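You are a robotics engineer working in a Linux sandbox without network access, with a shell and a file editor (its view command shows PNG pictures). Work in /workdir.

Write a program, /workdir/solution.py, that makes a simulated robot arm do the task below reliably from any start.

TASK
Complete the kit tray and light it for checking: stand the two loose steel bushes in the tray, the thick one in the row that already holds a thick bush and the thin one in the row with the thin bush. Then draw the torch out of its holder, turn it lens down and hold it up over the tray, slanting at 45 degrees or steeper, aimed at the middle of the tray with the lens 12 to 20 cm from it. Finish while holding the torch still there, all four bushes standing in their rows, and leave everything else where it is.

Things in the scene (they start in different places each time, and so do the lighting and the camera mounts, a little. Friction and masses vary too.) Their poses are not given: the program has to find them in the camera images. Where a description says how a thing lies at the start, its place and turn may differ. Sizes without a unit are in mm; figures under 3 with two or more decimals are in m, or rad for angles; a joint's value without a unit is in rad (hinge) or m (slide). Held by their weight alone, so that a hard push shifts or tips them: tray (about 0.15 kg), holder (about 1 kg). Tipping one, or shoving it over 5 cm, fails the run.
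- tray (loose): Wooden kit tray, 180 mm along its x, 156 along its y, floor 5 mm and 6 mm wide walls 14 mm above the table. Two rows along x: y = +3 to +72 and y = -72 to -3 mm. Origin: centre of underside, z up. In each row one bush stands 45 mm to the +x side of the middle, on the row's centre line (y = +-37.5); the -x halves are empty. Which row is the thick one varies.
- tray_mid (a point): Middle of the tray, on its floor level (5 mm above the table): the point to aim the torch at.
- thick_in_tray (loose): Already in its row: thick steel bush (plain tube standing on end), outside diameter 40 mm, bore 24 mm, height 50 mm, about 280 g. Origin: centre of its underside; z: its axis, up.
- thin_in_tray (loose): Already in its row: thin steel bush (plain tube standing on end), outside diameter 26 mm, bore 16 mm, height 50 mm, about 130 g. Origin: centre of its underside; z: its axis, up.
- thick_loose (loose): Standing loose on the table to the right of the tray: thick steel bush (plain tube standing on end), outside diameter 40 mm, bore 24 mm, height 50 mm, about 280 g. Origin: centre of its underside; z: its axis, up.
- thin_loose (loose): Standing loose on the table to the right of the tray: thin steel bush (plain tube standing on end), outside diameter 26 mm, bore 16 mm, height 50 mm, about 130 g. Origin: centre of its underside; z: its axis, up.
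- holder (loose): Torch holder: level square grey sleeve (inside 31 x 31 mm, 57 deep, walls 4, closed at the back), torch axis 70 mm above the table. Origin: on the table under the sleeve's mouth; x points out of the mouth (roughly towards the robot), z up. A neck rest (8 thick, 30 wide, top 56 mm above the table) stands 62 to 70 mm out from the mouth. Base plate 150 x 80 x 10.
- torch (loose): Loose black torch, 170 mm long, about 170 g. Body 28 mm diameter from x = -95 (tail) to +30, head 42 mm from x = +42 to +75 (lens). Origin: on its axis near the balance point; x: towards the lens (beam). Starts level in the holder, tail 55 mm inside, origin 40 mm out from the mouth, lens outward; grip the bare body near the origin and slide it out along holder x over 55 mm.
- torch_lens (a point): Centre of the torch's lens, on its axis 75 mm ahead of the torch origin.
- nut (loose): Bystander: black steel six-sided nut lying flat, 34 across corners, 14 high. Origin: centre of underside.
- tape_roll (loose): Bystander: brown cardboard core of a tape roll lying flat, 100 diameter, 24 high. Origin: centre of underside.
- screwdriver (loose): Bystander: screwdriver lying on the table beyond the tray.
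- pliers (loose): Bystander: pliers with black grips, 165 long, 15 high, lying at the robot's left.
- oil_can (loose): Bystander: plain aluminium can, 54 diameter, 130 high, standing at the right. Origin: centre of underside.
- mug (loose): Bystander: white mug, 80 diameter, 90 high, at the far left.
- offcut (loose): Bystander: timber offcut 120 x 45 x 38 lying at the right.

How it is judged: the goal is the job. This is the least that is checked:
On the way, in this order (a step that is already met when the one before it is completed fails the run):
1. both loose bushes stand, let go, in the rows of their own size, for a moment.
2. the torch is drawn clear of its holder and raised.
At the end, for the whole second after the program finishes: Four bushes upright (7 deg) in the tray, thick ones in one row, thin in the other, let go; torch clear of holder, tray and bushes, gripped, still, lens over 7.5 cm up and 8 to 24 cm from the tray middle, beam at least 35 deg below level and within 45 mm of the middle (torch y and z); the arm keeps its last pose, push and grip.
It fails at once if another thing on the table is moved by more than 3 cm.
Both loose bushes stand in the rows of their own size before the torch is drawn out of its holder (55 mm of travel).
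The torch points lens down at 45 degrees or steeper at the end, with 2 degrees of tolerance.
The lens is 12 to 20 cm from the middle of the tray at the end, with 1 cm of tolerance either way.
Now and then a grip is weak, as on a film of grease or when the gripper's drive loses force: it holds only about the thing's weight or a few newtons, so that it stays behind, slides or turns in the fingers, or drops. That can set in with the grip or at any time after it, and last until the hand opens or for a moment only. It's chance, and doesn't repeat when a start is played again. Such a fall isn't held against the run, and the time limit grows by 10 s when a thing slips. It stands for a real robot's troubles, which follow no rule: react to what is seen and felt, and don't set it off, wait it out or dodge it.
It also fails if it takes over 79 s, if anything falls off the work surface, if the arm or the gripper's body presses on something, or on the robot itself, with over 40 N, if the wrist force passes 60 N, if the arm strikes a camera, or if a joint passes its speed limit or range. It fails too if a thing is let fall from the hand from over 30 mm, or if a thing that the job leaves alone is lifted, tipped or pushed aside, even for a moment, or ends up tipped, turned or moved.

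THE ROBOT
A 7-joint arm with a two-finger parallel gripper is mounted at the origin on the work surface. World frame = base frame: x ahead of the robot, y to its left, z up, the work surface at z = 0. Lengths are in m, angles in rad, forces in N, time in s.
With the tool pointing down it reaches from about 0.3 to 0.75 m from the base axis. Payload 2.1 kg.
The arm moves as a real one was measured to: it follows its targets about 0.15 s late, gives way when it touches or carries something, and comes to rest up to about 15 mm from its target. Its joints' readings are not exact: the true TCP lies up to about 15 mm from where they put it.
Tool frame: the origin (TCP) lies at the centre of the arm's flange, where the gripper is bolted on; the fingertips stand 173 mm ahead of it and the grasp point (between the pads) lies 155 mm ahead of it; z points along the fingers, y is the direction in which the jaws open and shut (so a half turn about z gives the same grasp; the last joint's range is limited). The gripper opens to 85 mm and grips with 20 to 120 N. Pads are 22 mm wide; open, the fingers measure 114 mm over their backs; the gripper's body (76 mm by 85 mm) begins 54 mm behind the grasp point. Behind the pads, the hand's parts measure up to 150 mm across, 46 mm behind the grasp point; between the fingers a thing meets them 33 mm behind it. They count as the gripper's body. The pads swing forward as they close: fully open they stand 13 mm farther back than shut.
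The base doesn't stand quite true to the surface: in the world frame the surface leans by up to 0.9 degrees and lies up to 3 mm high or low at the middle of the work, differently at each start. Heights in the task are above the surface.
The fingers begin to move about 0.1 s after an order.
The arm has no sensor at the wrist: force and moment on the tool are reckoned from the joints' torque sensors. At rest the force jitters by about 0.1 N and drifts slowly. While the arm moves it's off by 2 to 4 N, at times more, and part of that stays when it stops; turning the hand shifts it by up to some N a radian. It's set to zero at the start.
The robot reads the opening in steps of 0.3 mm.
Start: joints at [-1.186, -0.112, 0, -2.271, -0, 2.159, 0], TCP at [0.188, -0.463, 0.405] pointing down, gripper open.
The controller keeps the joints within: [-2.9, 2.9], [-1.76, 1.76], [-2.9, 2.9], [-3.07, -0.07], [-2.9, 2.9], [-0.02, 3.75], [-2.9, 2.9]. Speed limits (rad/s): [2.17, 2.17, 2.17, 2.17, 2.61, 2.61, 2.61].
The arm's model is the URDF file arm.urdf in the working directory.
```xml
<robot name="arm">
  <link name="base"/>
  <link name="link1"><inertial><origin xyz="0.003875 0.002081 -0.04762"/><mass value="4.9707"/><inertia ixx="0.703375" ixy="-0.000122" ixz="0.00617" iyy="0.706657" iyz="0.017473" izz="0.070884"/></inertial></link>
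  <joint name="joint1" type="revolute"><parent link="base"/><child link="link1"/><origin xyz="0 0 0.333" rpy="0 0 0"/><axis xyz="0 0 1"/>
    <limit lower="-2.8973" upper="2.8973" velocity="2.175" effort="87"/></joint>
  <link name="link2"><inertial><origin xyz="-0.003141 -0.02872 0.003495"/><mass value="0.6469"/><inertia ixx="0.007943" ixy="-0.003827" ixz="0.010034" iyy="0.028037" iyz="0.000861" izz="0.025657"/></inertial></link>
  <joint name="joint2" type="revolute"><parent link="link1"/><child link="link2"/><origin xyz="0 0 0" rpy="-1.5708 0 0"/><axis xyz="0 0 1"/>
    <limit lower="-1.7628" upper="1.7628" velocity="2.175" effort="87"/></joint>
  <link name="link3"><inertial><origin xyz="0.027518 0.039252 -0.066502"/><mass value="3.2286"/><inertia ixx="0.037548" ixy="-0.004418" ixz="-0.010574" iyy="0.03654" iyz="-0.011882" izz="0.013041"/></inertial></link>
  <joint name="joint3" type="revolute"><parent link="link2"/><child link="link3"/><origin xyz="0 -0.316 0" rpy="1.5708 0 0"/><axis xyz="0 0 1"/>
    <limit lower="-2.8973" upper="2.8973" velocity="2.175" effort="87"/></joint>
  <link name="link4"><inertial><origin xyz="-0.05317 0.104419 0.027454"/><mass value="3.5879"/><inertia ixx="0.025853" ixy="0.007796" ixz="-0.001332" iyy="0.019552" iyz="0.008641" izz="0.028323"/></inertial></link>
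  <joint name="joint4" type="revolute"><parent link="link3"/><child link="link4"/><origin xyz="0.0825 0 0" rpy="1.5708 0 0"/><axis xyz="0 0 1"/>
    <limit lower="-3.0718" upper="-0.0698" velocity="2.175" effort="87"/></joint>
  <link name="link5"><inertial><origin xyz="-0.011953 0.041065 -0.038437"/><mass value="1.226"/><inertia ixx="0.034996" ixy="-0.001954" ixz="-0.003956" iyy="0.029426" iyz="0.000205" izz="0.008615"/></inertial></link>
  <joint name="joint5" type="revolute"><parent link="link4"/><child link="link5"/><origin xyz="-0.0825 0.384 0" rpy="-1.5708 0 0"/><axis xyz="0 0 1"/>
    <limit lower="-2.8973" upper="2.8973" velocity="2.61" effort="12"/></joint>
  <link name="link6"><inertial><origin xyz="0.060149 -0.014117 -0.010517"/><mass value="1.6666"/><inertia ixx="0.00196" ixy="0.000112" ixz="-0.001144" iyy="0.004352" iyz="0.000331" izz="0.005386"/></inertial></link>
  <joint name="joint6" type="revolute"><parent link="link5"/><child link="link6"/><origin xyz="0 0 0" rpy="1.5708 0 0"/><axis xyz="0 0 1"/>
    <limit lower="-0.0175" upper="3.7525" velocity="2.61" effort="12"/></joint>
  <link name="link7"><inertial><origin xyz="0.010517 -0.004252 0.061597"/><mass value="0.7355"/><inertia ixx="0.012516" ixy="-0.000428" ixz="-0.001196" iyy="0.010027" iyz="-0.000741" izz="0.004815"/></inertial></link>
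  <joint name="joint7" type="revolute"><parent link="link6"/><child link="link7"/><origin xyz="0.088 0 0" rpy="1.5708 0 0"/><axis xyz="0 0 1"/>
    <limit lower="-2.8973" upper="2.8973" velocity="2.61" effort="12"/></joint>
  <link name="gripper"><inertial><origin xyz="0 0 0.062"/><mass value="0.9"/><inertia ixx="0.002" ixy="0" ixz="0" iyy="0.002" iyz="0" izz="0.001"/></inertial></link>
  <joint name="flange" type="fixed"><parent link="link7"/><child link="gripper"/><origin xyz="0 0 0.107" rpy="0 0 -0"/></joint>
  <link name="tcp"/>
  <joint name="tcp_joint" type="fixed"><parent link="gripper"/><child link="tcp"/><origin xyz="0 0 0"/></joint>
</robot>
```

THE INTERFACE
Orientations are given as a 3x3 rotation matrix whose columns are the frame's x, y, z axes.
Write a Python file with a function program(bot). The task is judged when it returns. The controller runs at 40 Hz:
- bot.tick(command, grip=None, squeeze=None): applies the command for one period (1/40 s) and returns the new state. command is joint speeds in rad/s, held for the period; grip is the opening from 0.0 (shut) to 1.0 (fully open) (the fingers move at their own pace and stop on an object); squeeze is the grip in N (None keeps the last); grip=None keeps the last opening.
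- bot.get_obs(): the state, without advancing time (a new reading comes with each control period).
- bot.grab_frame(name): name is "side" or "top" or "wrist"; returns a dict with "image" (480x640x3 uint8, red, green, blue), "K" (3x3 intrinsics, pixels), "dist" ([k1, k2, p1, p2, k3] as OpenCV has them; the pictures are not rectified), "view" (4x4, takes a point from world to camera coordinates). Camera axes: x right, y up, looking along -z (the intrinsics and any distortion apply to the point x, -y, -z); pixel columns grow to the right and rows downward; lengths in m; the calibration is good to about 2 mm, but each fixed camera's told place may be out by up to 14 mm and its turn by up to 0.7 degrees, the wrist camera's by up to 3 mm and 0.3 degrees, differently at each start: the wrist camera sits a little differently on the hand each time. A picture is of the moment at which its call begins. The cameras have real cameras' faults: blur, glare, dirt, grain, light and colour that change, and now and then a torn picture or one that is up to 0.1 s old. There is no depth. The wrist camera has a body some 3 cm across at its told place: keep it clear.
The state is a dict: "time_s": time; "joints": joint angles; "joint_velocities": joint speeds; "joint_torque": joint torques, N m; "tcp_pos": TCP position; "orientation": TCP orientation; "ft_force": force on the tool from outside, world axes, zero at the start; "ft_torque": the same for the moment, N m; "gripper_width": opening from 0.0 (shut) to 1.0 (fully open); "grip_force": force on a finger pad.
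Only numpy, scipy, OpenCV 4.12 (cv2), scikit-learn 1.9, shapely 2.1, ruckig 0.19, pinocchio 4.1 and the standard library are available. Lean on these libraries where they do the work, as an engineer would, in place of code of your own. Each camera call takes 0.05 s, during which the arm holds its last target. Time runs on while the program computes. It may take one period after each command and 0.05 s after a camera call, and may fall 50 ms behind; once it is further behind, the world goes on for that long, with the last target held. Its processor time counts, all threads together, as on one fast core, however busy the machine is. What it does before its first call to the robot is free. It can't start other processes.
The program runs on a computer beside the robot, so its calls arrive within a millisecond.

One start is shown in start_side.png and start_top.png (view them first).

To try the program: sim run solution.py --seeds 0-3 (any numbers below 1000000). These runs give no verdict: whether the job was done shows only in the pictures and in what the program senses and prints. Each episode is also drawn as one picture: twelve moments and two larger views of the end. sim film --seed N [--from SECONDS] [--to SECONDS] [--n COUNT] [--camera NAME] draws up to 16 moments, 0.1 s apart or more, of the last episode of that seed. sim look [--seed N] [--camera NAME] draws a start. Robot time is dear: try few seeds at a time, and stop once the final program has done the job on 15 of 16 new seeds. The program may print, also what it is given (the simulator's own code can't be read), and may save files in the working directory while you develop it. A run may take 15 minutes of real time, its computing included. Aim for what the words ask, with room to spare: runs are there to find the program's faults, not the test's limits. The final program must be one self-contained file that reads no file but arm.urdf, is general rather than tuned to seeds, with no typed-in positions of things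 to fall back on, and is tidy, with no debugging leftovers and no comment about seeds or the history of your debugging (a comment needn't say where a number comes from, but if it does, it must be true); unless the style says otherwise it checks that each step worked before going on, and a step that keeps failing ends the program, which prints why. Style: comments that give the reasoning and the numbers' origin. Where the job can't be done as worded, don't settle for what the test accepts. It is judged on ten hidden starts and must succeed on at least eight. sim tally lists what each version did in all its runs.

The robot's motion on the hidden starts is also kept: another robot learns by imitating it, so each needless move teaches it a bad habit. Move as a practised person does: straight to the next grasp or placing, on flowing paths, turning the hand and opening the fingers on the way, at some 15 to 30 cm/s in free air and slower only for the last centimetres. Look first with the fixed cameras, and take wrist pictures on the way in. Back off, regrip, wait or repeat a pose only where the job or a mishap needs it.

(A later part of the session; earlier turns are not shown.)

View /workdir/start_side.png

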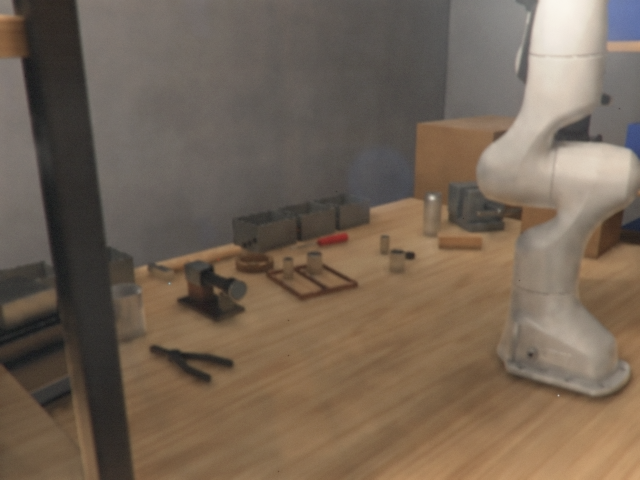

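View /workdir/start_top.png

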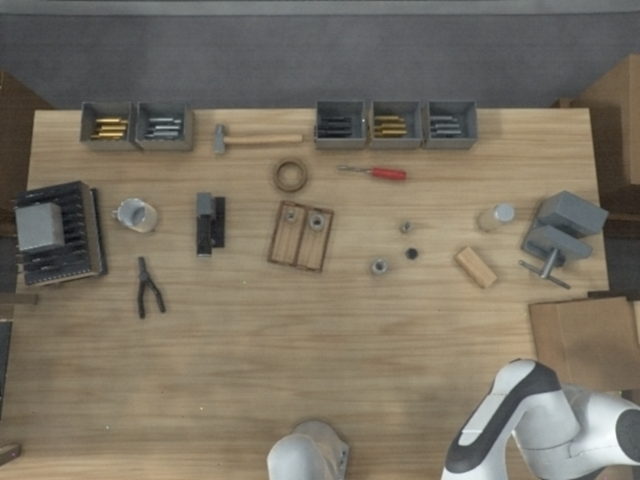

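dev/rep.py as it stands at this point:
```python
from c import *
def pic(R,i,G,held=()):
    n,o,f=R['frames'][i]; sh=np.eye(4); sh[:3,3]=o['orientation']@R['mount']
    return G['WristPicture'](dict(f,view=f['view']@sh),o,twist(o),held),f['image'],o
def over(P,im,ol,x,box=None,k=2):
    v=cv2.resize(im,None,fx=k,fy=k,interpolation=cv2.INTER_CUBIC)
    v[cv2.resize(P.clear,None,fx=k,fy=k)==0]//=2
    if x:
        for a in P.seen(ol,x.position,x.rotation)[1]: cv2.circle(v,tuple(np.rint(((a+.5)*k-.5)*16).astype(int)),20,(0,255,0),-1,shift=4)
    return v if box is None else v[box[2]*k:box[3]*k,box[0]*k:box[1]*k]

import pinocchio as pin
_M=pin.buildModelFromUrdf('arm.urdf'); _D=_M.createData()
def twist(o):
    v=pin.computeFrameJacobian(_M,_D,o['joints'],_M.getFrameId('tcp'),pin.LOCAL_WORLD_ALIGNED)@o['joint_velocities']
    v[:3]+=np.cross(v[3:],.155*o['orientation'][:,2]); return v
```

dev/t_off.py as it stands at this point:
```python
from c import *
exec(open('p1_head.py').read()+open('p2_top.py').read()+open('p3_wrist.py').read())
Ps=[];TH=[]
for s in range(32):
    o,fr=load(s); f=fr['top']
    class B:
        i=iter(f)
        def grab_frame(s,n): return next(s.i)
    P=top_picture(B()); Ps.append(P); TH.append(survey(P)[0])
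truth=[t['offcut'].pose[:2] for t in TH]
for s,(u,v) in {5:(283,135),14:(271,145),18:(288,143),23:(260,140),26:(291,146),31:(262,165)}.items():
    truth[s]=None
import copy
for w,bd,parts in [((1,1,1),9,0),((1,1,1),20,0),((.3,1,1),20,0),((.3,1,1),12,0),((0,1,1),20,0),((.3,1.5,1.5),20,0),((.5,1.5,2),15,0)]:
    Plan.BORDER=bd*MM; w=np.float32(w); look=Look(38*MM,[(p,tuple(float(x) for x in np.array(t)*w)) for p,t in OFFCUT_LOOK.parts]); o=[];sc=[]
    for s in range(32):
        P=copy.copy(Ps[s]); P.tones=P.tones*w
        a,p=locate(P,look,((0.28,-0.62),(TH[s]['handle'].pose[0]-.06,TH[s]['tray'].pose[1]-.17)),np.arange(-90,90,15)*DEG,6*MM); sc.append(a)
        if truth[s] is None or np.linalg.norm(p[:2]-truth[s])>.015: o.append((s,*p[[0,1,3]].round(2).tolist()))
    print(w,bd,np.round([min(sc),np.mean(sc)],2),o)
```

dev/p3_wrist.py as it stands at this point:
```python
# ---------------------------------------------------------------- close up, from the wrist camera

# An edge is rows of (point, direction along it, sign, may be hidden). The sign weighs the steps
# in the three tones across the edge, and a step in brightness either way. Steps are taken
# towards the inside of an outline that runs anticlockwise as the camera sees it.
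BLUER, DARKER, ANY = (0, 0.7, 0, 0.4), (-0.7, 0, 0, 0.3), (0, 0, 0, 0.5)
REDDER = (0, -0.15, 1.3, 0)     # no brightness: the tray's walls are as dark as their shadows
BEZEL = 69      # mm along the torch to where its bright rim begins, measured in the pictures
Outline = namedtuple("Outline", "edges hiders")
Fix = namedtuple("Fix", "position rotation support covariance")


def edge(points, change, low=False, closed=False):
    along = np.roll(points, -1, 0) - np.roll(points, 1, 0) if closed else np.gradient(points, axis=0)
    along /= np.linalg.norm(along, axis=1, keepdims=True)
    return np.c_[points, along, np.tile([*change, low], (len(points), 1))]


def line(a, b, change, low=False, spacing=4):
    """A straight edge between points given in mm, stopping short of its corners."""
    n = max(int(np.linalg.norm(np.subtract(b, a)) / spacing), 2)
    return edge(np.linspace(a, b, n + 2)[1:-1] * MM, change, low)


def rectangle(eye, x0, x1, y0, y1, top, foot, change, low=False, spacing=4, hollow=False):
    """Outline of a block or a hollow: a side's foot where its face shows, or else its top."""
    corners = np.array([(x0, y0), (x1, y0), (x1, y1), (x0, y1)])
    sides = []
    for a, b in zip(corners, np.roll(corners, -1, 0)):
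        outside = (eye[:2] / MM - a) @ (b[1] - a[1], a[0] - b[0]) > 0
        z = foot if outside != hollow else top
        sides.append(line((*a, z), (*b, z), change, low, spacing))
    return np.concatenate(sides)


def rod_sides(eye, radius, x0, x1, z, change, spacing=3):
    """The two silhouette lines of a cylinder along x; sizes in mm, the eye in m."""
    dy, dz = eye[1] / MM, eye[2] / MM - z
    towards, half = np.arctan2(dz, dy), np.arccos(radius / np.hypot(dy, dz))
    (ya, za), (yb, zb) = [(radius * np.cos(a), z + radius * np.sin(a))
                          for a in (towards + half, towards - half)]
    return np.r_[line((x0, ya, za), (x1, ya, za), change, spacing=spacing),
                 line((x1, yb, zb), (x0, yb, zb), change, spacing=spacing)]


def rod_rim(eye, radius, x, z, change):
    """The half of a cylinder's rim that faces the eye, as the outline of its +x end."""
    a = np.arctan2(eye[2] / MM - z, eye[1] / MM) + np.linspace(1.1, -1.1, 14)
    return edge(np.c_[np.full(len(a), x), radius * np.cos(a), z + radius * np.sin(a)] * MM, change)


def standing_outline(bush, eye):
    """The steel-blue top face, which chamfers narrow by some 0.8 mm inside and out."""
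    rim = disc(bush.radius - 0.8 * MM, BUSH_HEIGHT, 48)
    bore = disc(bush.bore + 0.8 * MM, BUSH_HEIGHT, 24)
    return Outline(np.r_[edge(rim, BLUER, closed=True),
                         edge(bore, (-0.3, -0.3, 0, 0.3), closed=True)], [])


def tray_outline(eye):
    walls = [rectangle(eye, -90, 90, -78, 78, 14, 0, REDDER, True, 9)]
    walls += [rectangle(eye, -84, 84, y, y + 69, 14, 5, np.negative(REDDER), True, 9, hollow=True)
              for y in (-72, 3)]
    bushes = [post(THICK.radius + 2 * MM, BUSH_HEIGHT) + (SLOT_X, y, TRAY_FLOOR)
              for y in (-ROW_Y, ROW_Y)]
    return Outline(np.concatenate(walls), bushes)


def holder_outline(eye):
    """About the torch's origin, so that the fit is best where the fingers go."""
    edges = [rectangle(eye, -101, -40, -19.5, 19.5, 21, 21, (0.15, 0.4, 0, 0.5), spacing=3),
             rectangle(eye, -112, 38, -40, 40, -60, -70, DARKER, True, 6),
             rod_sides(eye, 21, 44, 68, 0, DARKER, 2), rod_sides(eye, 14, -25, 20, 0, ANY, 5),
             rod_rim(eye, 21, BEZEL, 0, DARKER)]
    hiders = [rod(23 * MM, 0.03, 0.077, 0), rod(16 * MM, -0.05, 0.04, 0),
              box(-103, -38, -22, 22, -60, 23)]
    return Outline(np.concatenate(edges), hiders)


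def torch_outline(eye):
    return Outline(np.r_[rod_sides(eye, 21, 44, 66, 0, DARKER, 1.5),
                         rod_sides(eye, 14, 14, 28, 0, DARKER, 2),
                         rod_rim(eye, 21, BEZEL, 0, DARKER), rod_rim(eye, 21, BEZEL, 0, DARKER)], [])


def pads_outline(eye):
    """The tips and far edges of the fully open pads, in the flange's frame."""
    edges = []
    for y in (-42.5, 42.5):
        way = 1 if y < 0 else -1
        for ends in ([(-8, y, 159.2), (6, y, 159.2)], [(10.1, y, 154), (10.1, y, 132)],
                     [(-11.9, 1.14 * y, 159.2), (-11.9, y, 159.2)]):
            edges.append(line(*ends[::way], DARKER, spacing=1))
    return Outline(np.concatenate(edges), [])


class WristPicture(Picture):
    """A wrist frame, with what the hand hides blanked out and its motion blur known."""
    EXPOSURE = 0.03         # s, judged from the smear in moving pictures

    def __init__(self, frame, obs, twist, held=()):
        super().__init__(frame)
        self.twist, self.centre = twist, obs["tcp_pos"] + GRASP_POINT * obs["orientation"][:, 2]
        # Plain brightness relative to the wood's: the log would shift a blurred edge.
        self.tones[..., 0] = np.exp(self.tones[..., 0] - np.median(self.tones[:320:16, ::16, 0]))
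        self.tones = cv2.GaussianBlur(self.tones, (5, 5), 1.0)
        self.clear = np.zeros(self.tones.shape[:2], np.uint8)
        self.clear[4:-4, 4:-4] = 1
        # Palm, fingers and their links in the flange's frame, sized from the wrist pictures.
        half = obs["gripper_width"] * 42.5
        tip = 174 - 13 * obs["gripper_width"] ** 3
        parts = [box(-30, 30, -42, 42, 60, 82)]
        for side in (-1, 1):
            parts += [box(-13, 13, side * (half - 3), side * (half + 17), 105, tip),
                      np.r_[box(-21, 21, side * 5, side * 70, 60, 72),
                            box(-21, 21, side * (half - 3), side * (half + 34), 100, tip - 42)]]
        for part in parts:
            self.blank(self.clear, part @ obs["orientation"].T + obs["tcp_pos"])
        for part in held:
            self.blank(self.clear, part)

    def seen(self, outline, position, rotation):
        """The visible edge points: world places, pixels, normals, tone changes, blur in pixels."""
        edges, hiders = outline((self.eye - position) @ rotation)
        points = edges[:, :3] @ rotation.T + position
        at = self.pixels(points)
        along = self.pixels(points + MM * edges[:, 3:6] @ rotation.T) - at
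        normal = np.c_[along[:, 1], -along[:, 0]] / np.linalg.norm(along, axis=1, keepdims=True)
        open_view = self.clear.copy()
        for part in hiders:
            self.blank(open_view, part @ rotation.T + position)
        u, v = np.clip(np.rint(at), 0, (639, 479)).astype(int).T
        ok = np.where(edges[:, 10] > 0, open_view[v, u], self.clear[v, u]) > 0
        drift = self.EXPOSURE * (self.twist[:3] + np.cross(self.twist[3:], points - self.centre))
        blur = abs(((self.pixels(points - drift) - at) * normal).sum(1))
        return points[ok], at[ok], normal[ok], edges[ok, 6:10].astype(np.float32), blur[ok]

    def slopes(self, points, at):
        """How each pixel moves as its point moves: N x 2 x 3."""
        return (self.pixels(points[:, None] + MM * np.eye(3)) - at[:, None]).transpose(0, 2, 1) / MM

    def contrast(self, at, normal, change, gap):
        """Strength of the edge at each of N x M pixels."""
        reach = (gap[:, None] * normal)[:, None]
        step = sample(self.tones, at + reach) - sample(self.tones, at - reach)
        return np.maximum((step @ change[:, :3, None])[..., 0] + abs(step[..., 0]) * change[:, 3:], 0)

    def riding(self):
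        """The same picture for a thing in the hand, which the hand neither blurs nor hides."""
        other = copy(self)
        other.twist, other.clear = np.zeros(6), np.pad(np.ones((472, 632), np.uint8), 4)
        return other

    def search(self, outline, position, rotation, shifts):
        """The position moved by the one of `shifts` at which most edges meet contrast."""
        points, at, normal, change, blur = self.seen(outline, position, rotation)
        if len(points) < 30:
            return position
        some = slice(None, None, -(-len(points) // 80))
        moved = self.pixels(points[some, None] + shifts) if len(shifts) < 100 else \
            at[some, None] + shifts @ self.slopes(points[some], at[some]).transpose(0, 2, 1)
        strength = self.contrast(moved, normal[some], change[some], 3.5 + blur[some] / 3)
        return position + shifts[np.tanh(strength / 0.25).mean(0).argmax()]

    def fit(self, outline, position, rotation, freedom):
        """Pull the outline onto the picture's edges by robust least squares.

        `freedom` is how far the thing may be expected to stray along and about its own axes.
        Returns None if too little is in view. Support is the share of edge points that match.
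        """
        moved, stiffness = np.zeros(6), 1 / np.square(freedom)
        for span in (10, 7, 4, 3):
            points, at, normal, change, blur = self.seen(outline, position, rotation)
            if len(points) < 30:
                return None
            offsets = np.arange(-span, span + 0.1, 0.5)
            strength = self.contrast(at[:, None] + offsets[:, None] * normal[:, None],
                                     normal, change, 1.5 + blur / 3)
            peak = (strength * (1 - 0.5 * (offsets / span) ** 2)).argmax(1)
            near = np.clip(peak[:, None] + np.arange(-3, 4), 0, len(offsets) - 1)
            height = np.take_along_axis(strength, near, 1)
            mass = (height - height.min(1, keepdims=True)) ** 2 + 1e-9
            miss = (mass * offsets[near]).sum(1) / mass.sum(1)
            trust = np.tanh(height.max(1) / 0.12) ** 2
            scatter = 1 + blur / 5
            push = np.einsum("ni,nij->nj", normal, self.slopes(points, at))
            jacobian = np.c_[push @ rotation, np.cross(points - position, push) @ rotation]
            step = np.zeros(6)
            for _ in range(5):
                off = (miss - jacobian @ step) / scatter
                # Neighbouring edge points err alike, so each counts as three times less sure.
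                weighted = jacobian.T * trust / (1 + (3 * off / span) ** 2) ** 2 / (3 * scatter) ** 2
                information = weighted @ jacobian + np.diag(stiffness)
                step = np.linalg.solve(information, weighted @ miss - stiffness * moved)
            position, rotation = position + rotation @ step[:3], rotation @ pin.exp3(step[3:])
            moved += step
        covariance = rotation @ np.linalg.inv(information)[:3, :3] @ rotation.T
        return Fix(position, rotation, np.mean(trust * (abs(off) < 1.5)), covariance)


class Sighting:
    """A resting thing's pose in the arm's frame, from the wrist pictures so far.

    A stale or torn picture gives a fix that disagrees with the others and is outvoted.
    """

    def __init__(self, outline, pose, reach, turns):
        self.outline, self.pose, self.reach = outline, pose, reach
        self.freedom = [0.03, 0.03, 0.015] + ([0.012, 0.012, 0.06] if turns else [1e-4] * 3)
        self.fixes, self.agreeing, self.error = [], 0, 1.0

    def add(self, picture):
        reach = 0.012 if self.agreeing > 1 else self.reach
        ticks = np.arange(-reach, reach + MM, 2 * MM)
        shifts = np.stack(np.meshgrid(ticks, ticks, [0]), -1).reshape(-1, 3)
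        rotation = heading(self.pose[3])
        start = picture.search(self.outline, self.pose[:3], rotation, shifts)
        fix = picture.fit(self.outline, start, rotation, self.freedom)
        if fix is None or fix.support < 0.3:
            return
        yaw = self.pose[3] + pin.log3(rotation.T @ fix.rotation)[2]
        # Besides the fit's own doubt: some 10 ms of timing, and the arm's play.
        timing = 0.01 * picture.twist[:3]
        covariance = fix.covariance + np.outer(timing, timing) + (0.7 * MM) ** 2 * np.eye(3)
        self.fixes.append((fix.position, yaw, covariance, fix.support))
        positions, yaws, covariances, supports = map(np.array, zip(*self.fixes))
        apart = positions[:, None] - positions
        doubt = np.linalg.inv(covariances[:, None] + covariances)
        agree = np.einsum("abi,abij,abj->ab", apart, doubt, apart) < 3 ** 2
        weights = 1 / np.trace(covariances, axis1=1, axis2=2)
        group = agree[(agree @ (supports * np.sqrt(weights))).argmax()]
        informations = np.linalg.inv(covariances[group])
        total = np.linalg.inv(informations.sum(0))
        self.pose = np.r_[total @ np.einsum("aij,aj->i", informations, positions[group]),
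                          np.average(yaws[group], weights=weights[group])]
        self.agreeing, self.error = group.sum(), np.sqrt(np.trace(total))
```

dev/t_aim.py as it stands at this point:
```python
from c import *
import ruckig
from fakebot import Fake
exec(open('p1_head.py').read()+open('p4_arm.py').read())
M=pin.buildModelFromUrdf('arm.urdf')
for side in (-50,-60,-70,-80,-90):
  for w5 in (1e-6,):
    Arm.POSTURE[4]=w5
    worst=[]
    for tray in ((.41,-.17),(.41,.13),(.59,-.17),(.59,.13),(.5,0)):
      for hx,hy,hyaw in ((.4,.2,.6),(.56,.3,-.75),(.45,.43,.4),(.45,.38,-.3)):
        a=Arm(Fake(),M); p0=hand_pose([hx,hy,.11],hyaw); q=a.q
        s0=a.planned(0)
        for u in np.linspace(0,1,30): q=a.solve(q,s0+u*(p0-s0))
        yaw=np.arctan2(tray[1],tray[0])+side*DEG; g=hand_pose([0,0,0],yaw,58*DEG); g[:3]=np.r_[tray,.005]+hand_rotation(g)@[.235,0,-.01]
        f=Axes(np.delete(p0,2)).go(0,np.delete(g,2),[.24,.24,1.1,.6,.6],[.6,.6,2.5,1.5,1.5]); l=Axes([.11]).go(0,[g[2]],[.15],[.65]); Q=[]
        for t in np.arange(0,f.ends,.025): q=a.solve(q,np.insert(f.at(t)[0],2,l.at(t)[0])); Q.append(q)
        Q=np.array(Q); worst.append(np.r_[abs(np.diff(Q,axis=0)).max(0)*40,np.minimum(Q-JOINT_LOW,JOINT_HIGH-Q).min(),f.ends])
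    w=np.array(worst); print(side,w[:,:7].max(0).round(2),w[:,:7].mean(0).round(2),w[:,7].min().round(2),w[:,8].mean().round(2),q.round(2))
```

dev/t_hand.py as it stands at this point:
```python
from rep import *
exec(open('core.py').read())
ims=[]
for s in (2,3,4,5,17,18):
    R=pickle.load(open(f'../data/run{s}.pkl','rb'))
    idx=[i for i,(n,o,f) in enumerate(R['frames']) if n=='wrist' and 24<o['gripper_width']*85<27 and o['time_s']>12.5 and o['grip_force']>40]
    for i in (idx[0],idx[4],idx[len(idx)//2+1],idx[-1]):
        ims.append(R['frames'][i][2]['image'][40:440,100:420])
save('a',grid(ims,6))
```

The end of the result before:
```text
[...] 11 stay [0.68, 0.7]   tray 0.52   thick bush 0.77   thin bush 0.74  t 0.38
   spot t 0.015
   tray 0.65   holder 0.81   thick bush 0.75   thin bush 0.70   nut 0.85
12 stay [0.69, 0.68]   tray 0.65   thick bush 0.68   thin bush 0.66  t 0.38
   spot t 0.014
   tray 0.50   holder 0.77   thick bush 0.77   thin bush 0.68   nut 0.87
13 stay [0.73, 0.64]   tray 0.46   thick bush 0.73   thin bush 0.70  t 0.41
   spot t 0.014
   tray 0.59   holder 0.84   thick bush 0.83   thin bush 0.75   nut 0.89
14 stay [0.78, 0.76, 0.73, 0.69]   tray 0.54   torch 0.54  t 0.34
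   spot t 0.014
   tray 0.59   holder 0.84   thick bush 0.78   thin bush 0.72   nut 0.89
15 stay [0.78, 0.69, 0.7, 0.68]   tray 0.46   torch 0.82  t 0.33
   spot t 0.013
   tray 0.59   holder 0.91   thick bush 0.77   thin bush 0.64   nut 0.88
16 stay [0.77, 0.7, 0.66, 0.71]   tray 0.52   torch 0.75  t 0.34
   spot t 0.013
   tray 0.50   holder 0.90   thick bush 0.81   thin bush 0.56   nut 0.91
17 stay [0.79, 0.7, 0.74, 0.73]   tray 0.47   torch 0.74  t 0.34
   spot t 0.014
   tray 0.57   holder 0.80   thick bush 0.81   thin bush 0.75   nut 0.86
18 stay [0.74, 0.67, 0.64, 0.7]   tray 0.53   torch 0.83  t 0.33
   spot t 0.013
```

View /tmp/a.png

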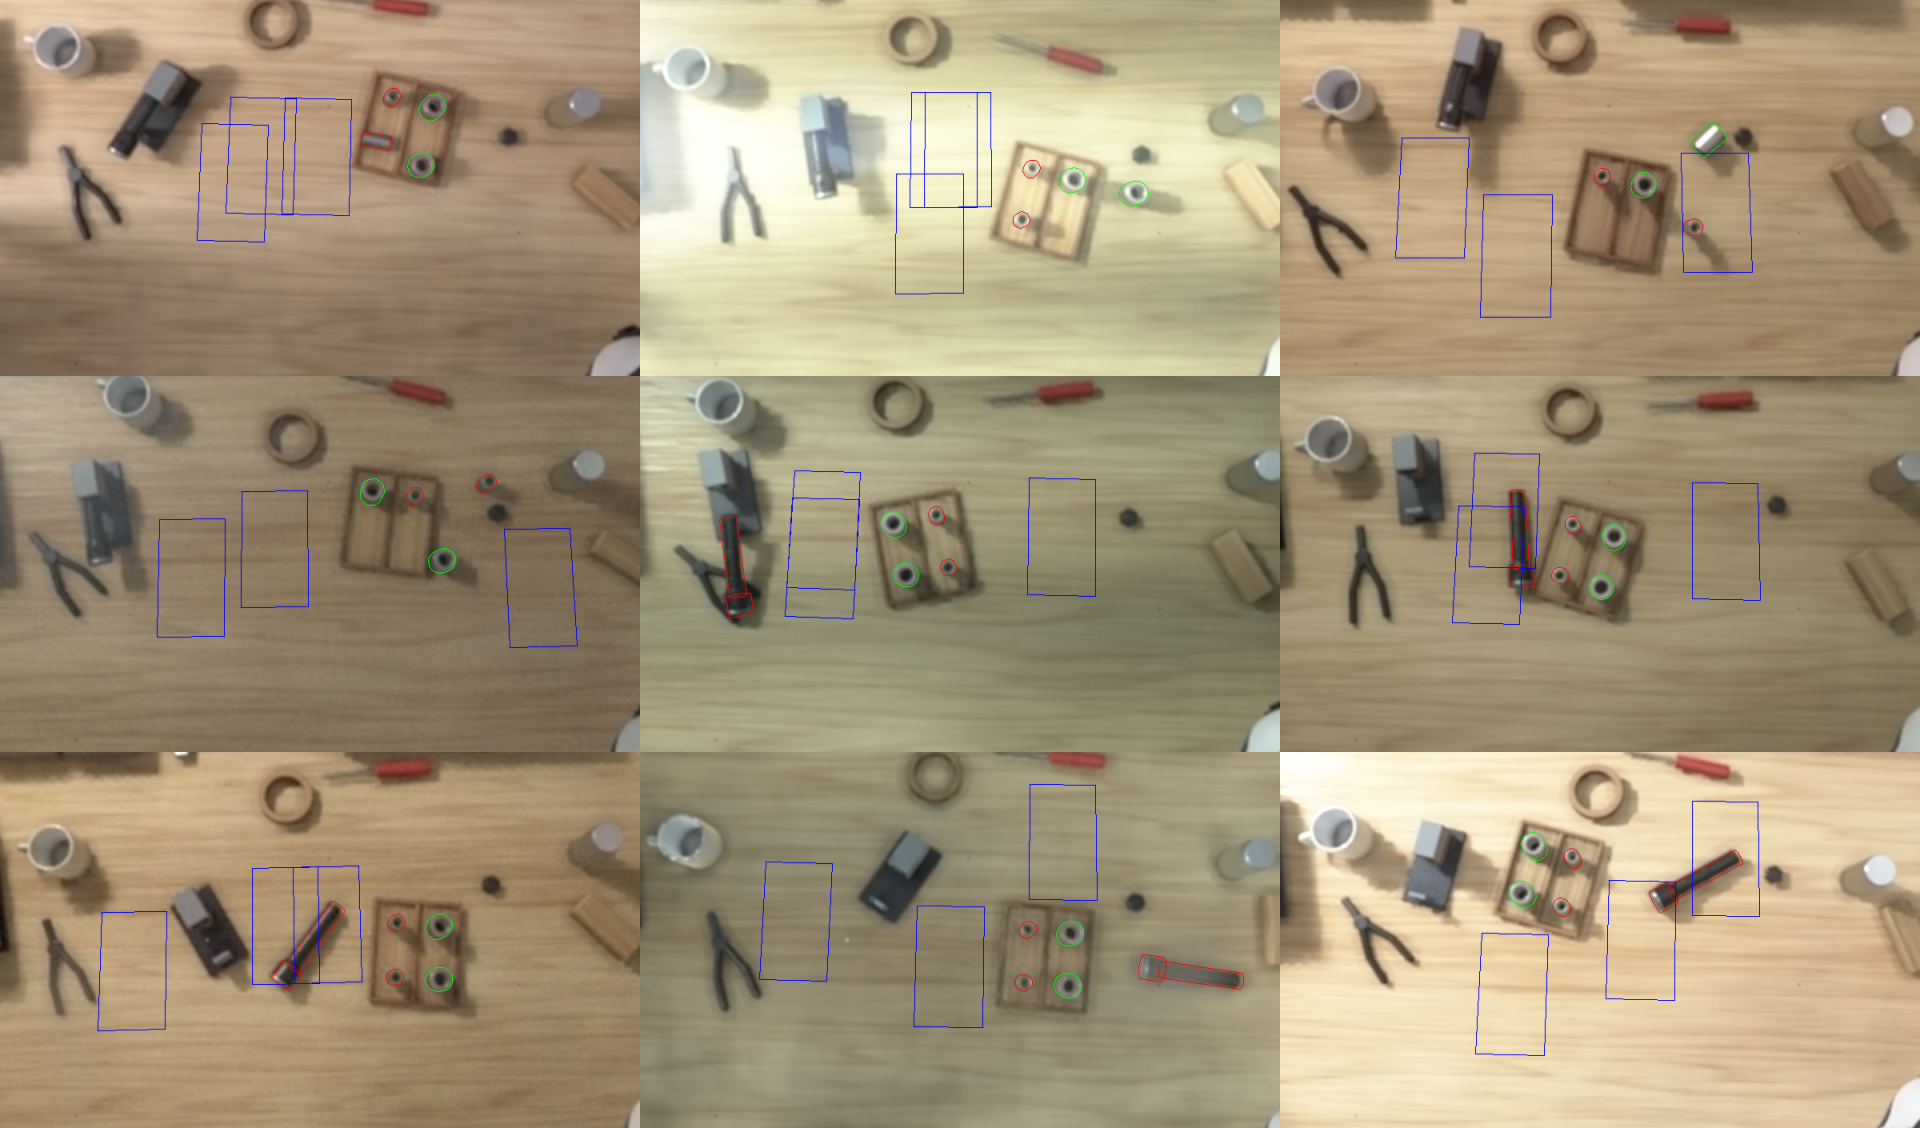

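```bash
cd /workdir/dev; python3 - <<'E'
s=open('p3_wrist.py').read()
s=s.replace('''BLUER, DARKER, ANY = (0, 0.7, 0, 0.4), (-0.7, 0, 0, 0.3), (0, 0, 0, 0.5)
REDDER = (0, -0.15, 1.3, 0)     # no brightness: the tray's walls are as dark as their shadows
BEZEL = 69      # mm along the torch to where its bright rim begins, measured in the pictures
''','''BLUER, DARKER, BRIGHTER, ANY = (0, 0.7, 0, 0.4), (-0.7, 0, 0, 0.3), (0.7, 0, 0, 0.3), (0, 0, 0, 0.5)
REDDER = (0, -0.15, 1.3, 0)     # no brightness: the tray's walls are as dark as their shadows
BEZEL = 69, 73.5        # mm along the torch to the two edges of its bright ring, from the pictures
''')
a=s.index('def rod_sides'); b=s.index('def rod_rim')
s=s[:a]+'''def rod_sides(eye, radius, x0, x1, change, spacing=3, flare=0):
    """The two silhouette lines of a cylinder, or a cone, along x; sizes in mm, the eye in m."""
    towards = np.arctan2(eye[2], eye[1])
    half = np.arccos(radius * MM / np.hypot(eye[1], eye[2]))
    a, b = ([(x, r * np.cos(angle), r * np.sin(angle)) for x, r in ((x0, radius), (x1, radius + flare))]
            for angle in (towards + half, towards - half))
    return np.r_[line(*a, change, spacing=spacing), line(*b[::-1], change, spacing=spacing)]


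'''+s[b:]
a=s.index('def rod_rim'); b=s.index('def standing_outline')
s=s[:a]+'''def rod_rim(eye, radius, x, change, spread=1.1, n=14):
    """The part of a cylinder's rim that faces the eye, as the outline of its +x end."""
    a = np.arctan2(eye[2], eye[1]) + np.linspace(spread, -spread, n)
    return edge(np.c_[np.full(n, x), radius * np.cos(a), radius * np.sin(a)] * MM, change)


'''+s[b:]
s=s.replace('''def tray_outline(eye):''','''def lying_outline(bush, eye):
    """The steel-blue band along its top, about its middle."""
    r, half = bush.radius / MM, BUSH_HEIGHT / 2 / MM - 1
    end = rod_rim(eye, r, half, BLUER, 0.8)
    return Outline(np.r_[rod_sides(eye, 0.75 * r, -half, half, BLUER, 2.5),
                         end, end * (-1, 1, 1, 1, -1, -1, 1, 1, 1, 1, 1)], [])


def tray_outline(eye):''')
a=s.index('def holder_outline'); b=s.index('def pads_outline')
s=s[:a]+'''def holder_outline(drawn, eye):
    """About the origin of the torch, `drawn` out so far: the fit is best where the fingers go."""
    x = -(TORCH_IN_HOLDER[0] + drawn) / MM      # the sleeve's mouth
    edges = [rectangle(eye, x - 61, x, -19.5, 19.5, 21, 21, (0.15, 0.4, 0, 0.5), spacing=3),
             rectangle(eye, x - 72, x + 78, -40, 40, -60, -70, DARKER, True, 6),
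             rod_sides(eye, 21, 44, 68, DARKER, 2), rod_sides(eye, 14, -25, 20, ANY, 5),
             rod_rim(eye, 21, BEZEL[0], DARKER)]
    hiders = [rod(23 * MM, 0.03, 0.077, 0), rod(16 * MM, -0.095, 0.04, 0),
              box(x - 63, x + 2, -22, 22, -60, 23)]
    return Outline(np.concatenate(edges), hiders)


RH, RB = 21, 14
def torch_outline(start, eye):
    """The torch from `start` mm forward."""
    return Outline(np.r_[rod_sides(eye, RH, 44, 67, DARKER, 1.7), rod_sides(eye, RB, start, 28, DARKER, 3),
                         rod_sides(eye, RB, 30, 42, DARKER, 2, flare=7),
                         rod_rim(eye, 21, BEZEL[0], DARKER, n=18), rod_rim(eye, 21, BEZEL[1], BRIGHTER, 0.9)], [])


'''+s[b:]
s=s.replace('''        """The position moved by the one of `shifts` at which most edges meet contrast."""''','''        """(score, position) for the one of `shifts` at which most edges meet contrast."""''')
s=s.replace('''        if len(points) < 30:
            return position
''','''        if len(points) < 30:
            return 0, position
''')
s=s.replace('''        return position + shifts[np.tanh(strength / 0.25).mean(0).argmax()]''','''        scores = np.tanh(strength / 0.25).mean(0)
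        return scores.max(), position + shifts[scores.argmax()]''')
s=s.replace('''        start = picture.search(self.outline''','''        _, start = picture.search(self.outline''')
open('p3_wrist.py','w').write(s)
E
cat > t_hand.py <<'E'
from rep import *
import sys
exec(open('p1_head.py').read()+open('p2_top.py').read()+open('p3_wrist.py').read())
G=globals(); data=[]
for s in (2,3,4,5,6,7,9,15,16,17,18):
    R=pickle.load(open(f'../data/run{s}.pkl','rb'))
    idx=[i for i,(n,o,f) in enumerate(R['frames']) if n=='wrist' and 24<o['gripper_width']*85<27 and o['time_s']>13.5 and o['grip_force']>20]
    if idx: data.append((s,[pic(R,i,G) for i in idx]))
ims=[]
for RH,RB,fz in ((21,14,2*MM),(20.5,14,2*MM),(20.2,13.7,2*MM),(20.2,13.7,.5*MM)):
  print(RH,RB,fz)
  for s,ps in data:
    out=[]
    for P,im,o in ps:
        P=P.riding(); H=o['orientation']; g=o['tcp_pos']+.155*H[:,2]
        rot=H@np.diag([-1,1,-1.]); ol=partial(torch_outline,14)
        sc,st=P.search(ol,g+H@[0,0,.0105],rot,np.outer(np.arange(-24,25,1.5)*MM,rot[:,0]))
        x=P.fit(ol,st,rot,[.01,MM,fz,1e-4,.15,.02])
        out.append(np.r_[(x.position-g)@H/MM,np.arcsin((H.T@x.rotation)[2,0])/DEG,x.support,sc])
    out=np.array(out); print(' ',s,len(out),'mean',out.mean(0).round(1),'ptp',np.ptp(out,axis=0).round(1),'minsup %.2f'%out[:,4].min())
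    if RH==21 and len(ims)<6: ims.append(over(P,im,ol,x,(130,380,70,330),2))
save('a',grid(ims,3))
E
python3 t_hand.py
```

View /tmp/a.png

```text
21 14 0.002
  2 18 mean [ 0.5  0.3 11.5  4.   0.7  0.6] ptp [7.8 0.4 1.4 5.9 0.7 0.6] minsup 0.18
  3 17 mean [ 0.9  0.4 11.5  4.8  0.8  0.7] ptp [0.7 0.4 0.5 2.5 0.2 0.4] minsup 0.61
  4 13 mean [-0.6  0.4 11.4  3.3  0.8  0.7] ptp [6.5 0.6 0.7 1.7 0.5 0.4] minsup 0.52
  5 15 mean [ 0.2  0.2 11.6  3.8  0.8  0.7] ptp [0.4 0.7 0.6 2.1 0.4 0.5] minsup 0.56
  6 14 mean [-0.7  0.4 11.2  3.6  0.8  0.7] ptp [6.4 0.2 1.1 1.8 0.3 0.3] minsup 0.59
  7 15 mean [ 0.9  0.3 11.3  4.5  0.8  0.8] ptp [1.  0.3 0.4 3.7 0.3 0.4] minsup 0.63
  9 16 mean [ 0.1  0.3 11.2  2.7  0.7  0.7] ptp [4.4 0.4 1.1 3.2 0.5 0.6] minsup 0.35
  15 6 mean [-0.7  0.3 11.6  3.8  0.8  0.7] ptp [0.2 0.1 0.3 0.8 0.3 0.3] minsup 0.61
  16 10 mean [-0.3  0.3 11.3  2.4  0.9  0.8] ptp [0.3 0.1 0.3 0.8 0.3 0.3] minsup 0.65
  17 14 mean [-0.7  0.5 10.8  3.3  0.9  0.7] ptp [9.7 1.9 1.7 3.5 0.6 0.4] minsup 0.39
  18 14 mean [ 0.3  0.1 11.8  4.8  0.8  0.7] ptp [7.  0.3 0.8 3.3 0.3 0.3] minsup 0.58
20.5 14 0.002
  2 18 mean [-0.3  0.1 11.2  1.8  0.6  0.7] ptp [7.2 0.3 1.  3.9 0.6 0.6] minsup 0.18
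  3 17 mean [ 0.3  0.3 11.2  2.9  0.7  0.8] ptp [1.2 0.4 0.7 3.8 0.3 0.3] minsup 0.54
  4 13 mean [-0.9  0.3 11.1  0.9  0.8  0.8] ptp [0.6 0.6 0.8 2.  0.4 0.3] minsup 0.51
  5 15 mean [-0.4  0.1 11.2  1.8  0.8  0.7] ptp [1.  0.4 0.6 2.9 0.3 0.5] minsup 0.58
  6 14 mean [-1.1  0.3 10.8  1.3  0.8  0.7] ptp [6.2 0.3 0.9 2.4 0.3 0.3] minsup 0.60
  7 15 mean [ 0.2  0.2 11.   2.2  0.8  0.8] ptp [1.1 0.2 0.7 3.4 0.2 0.3] minsup 0.64
  9 16 mean [-0.5  0.1 11.   0.8  0.7  0.7] ptp [3.7 0.6 0.7 2.6 0.4 0.6] minsup 0.36
  15 6 mean [-1.1  0.1 11.1  2.7  0.8  0.8] ptp [0.7 0.1 0.2 2.1 0.3 0.3] minsup 0.63
  16 10 mean [-1.2  0.2 10.9  0.   0.8  0.8] ptp [0.9 0.4 0.5 2.2 0.2 0.3] minsup 0.66
  17 14 mean [-1.2  0.5 10.6  1.2  0.9  0.8] ptp [9.3 1.6 1.9 3.6 0.5 0.5] minsup 0.44
  18 14 mean [-0.3  0.  11.4  2.7  0.7  0.7] ptp [7.6 0.5 1.1 4.3 0.2 0.4] minsup 0.60
20.2 13.7 0.002
  2 18 mean [-0.8  0.  10.9  0.4  0.6  0.7] ptp [6.5 0.2 0.7 3.7 0.6 0.6] minsup 0.18
  3 17 mean [ 0.   0.2 11.1  1.3  0.7  0.8] ptp [1.2 0.3 1.1 4.9 0.2 0.3] minsup 0.59
  4 13 mean [-1.3  0.2 10.6 -0.5  0.8  0.8] ptp [0.5 0.7 0.9 2.4 0.3 0.3] minsup 0.61
  5 15 mean [-0.8 -0.  10.8  0.5  0.8  0.7] ptp [1.1 0.5 0.7 4.  0.2 0.4] minsup 0.60
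  6 14 mean [-1.   0.2 10.4 -0.1  0.8  0.8] ptp [0.7 0.3 0.9 3.  0.2 0.2] minsup 0.64
  7 15 mean [-0.2  0.1 10.4  1.3  0.7  0.8] ptp [1.2 0.3 1.  3.4 0.2 0.3] minsup 0.63
  9 16 mean [-0.9  0.1 10.7 -0.4  0.7  0.7] ptp [3.4 0.6 0.8 3.8 0.5 0.6] minsup 0.37
  15 6 mean [-1.4 -0.  10.6  1.5  0.8  0.8] ptp [0.8 0.1 0.4 2.6 0.2 0.2] minsup 0.67
  16 10 mean [-1.6  0.1 10.5 -1.2  0.8  0.8] ptp [0.9 0.5 0.5 2.7 0.2 0.3] minsup 0.71
  17 14 mean [-1.5  0.3 10.   0.2  0.9  0.8] ptp [8.3 1.2 2.3 4.5 0.5 0.5] minsup 0.44
  18 14 mean [-0.8 -0.1 11.   1.4  0.7  0.8] ptp [7.6 0.4 0.9 4.4 0.2 0.3] minsup 0.60
20.2 13.7 0.0005
  2 18 mean [-0.7  0.  10.5  0.8  0.6  0.7] ptp [6.7 0.2 0.1 3.3 0.6 0.6] minsup 0.18
  3 17 mean [-0.1  0.2 10.5  1.9  0.7  0.8] ptp [1.4 0.3 0.1 4.2 0.2 0.3] minsup 0.57
  4 13 mean [-1.3  0.2 10.5 -0.4  0.8  0.8] ptp [0.5 0.7 0.1 1.9 0.3 0.3] minsup 0.59
  5 15 mean [-0.7 -0.  10.5  0.7  0.7  0.7] ptp [1.1 0.4 0.1 3.6 0.2 0.4] minsup 0.60
  6 14 mean [-1.   0.2 10.5 -0.2  0.7  0.8] ptp [0.8 0.3 0.1 3.4 0.2 0.2] minsup 0.64
  7 15 mean [-0.2  0.1 10.5  1.2  0.8  0.8] ptp [1.2 0.2 0.1 3.9 0.2 0.3] minsup 0.62
  9 16 mean [-0.9  0.1 10.5 -0.3  0.7  0.7] ptp [3.3 0.6 0.1 3.4 0.5 0.6] minsup 0.35
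  15 6 mean [-1.4 -0.  10.5  1.6  0.8  0.8] ptp [0.8 0.1 0.  2.2 0.2 0.2] minsup 0.65
  16 10 mean [-1.6  0.1 10.5 -1.2  0.8  0.8] ptp [0.9 0.5 0.1 2.9 0.2 0.3] minsup 0.71
  17 14 mean [-1.6  0.3 10.5 -0.2  0.8  0.8] ptp [7.9 1.2 0.2 6.3 0.5 0.5] minsup 0.40
  18 14 mean [-0.7 -0.1 10.5  1.8  0.7  0.8] ptp [7.8 0.5 0.1 4.7 0.2 0.3] minsup 0.60
```

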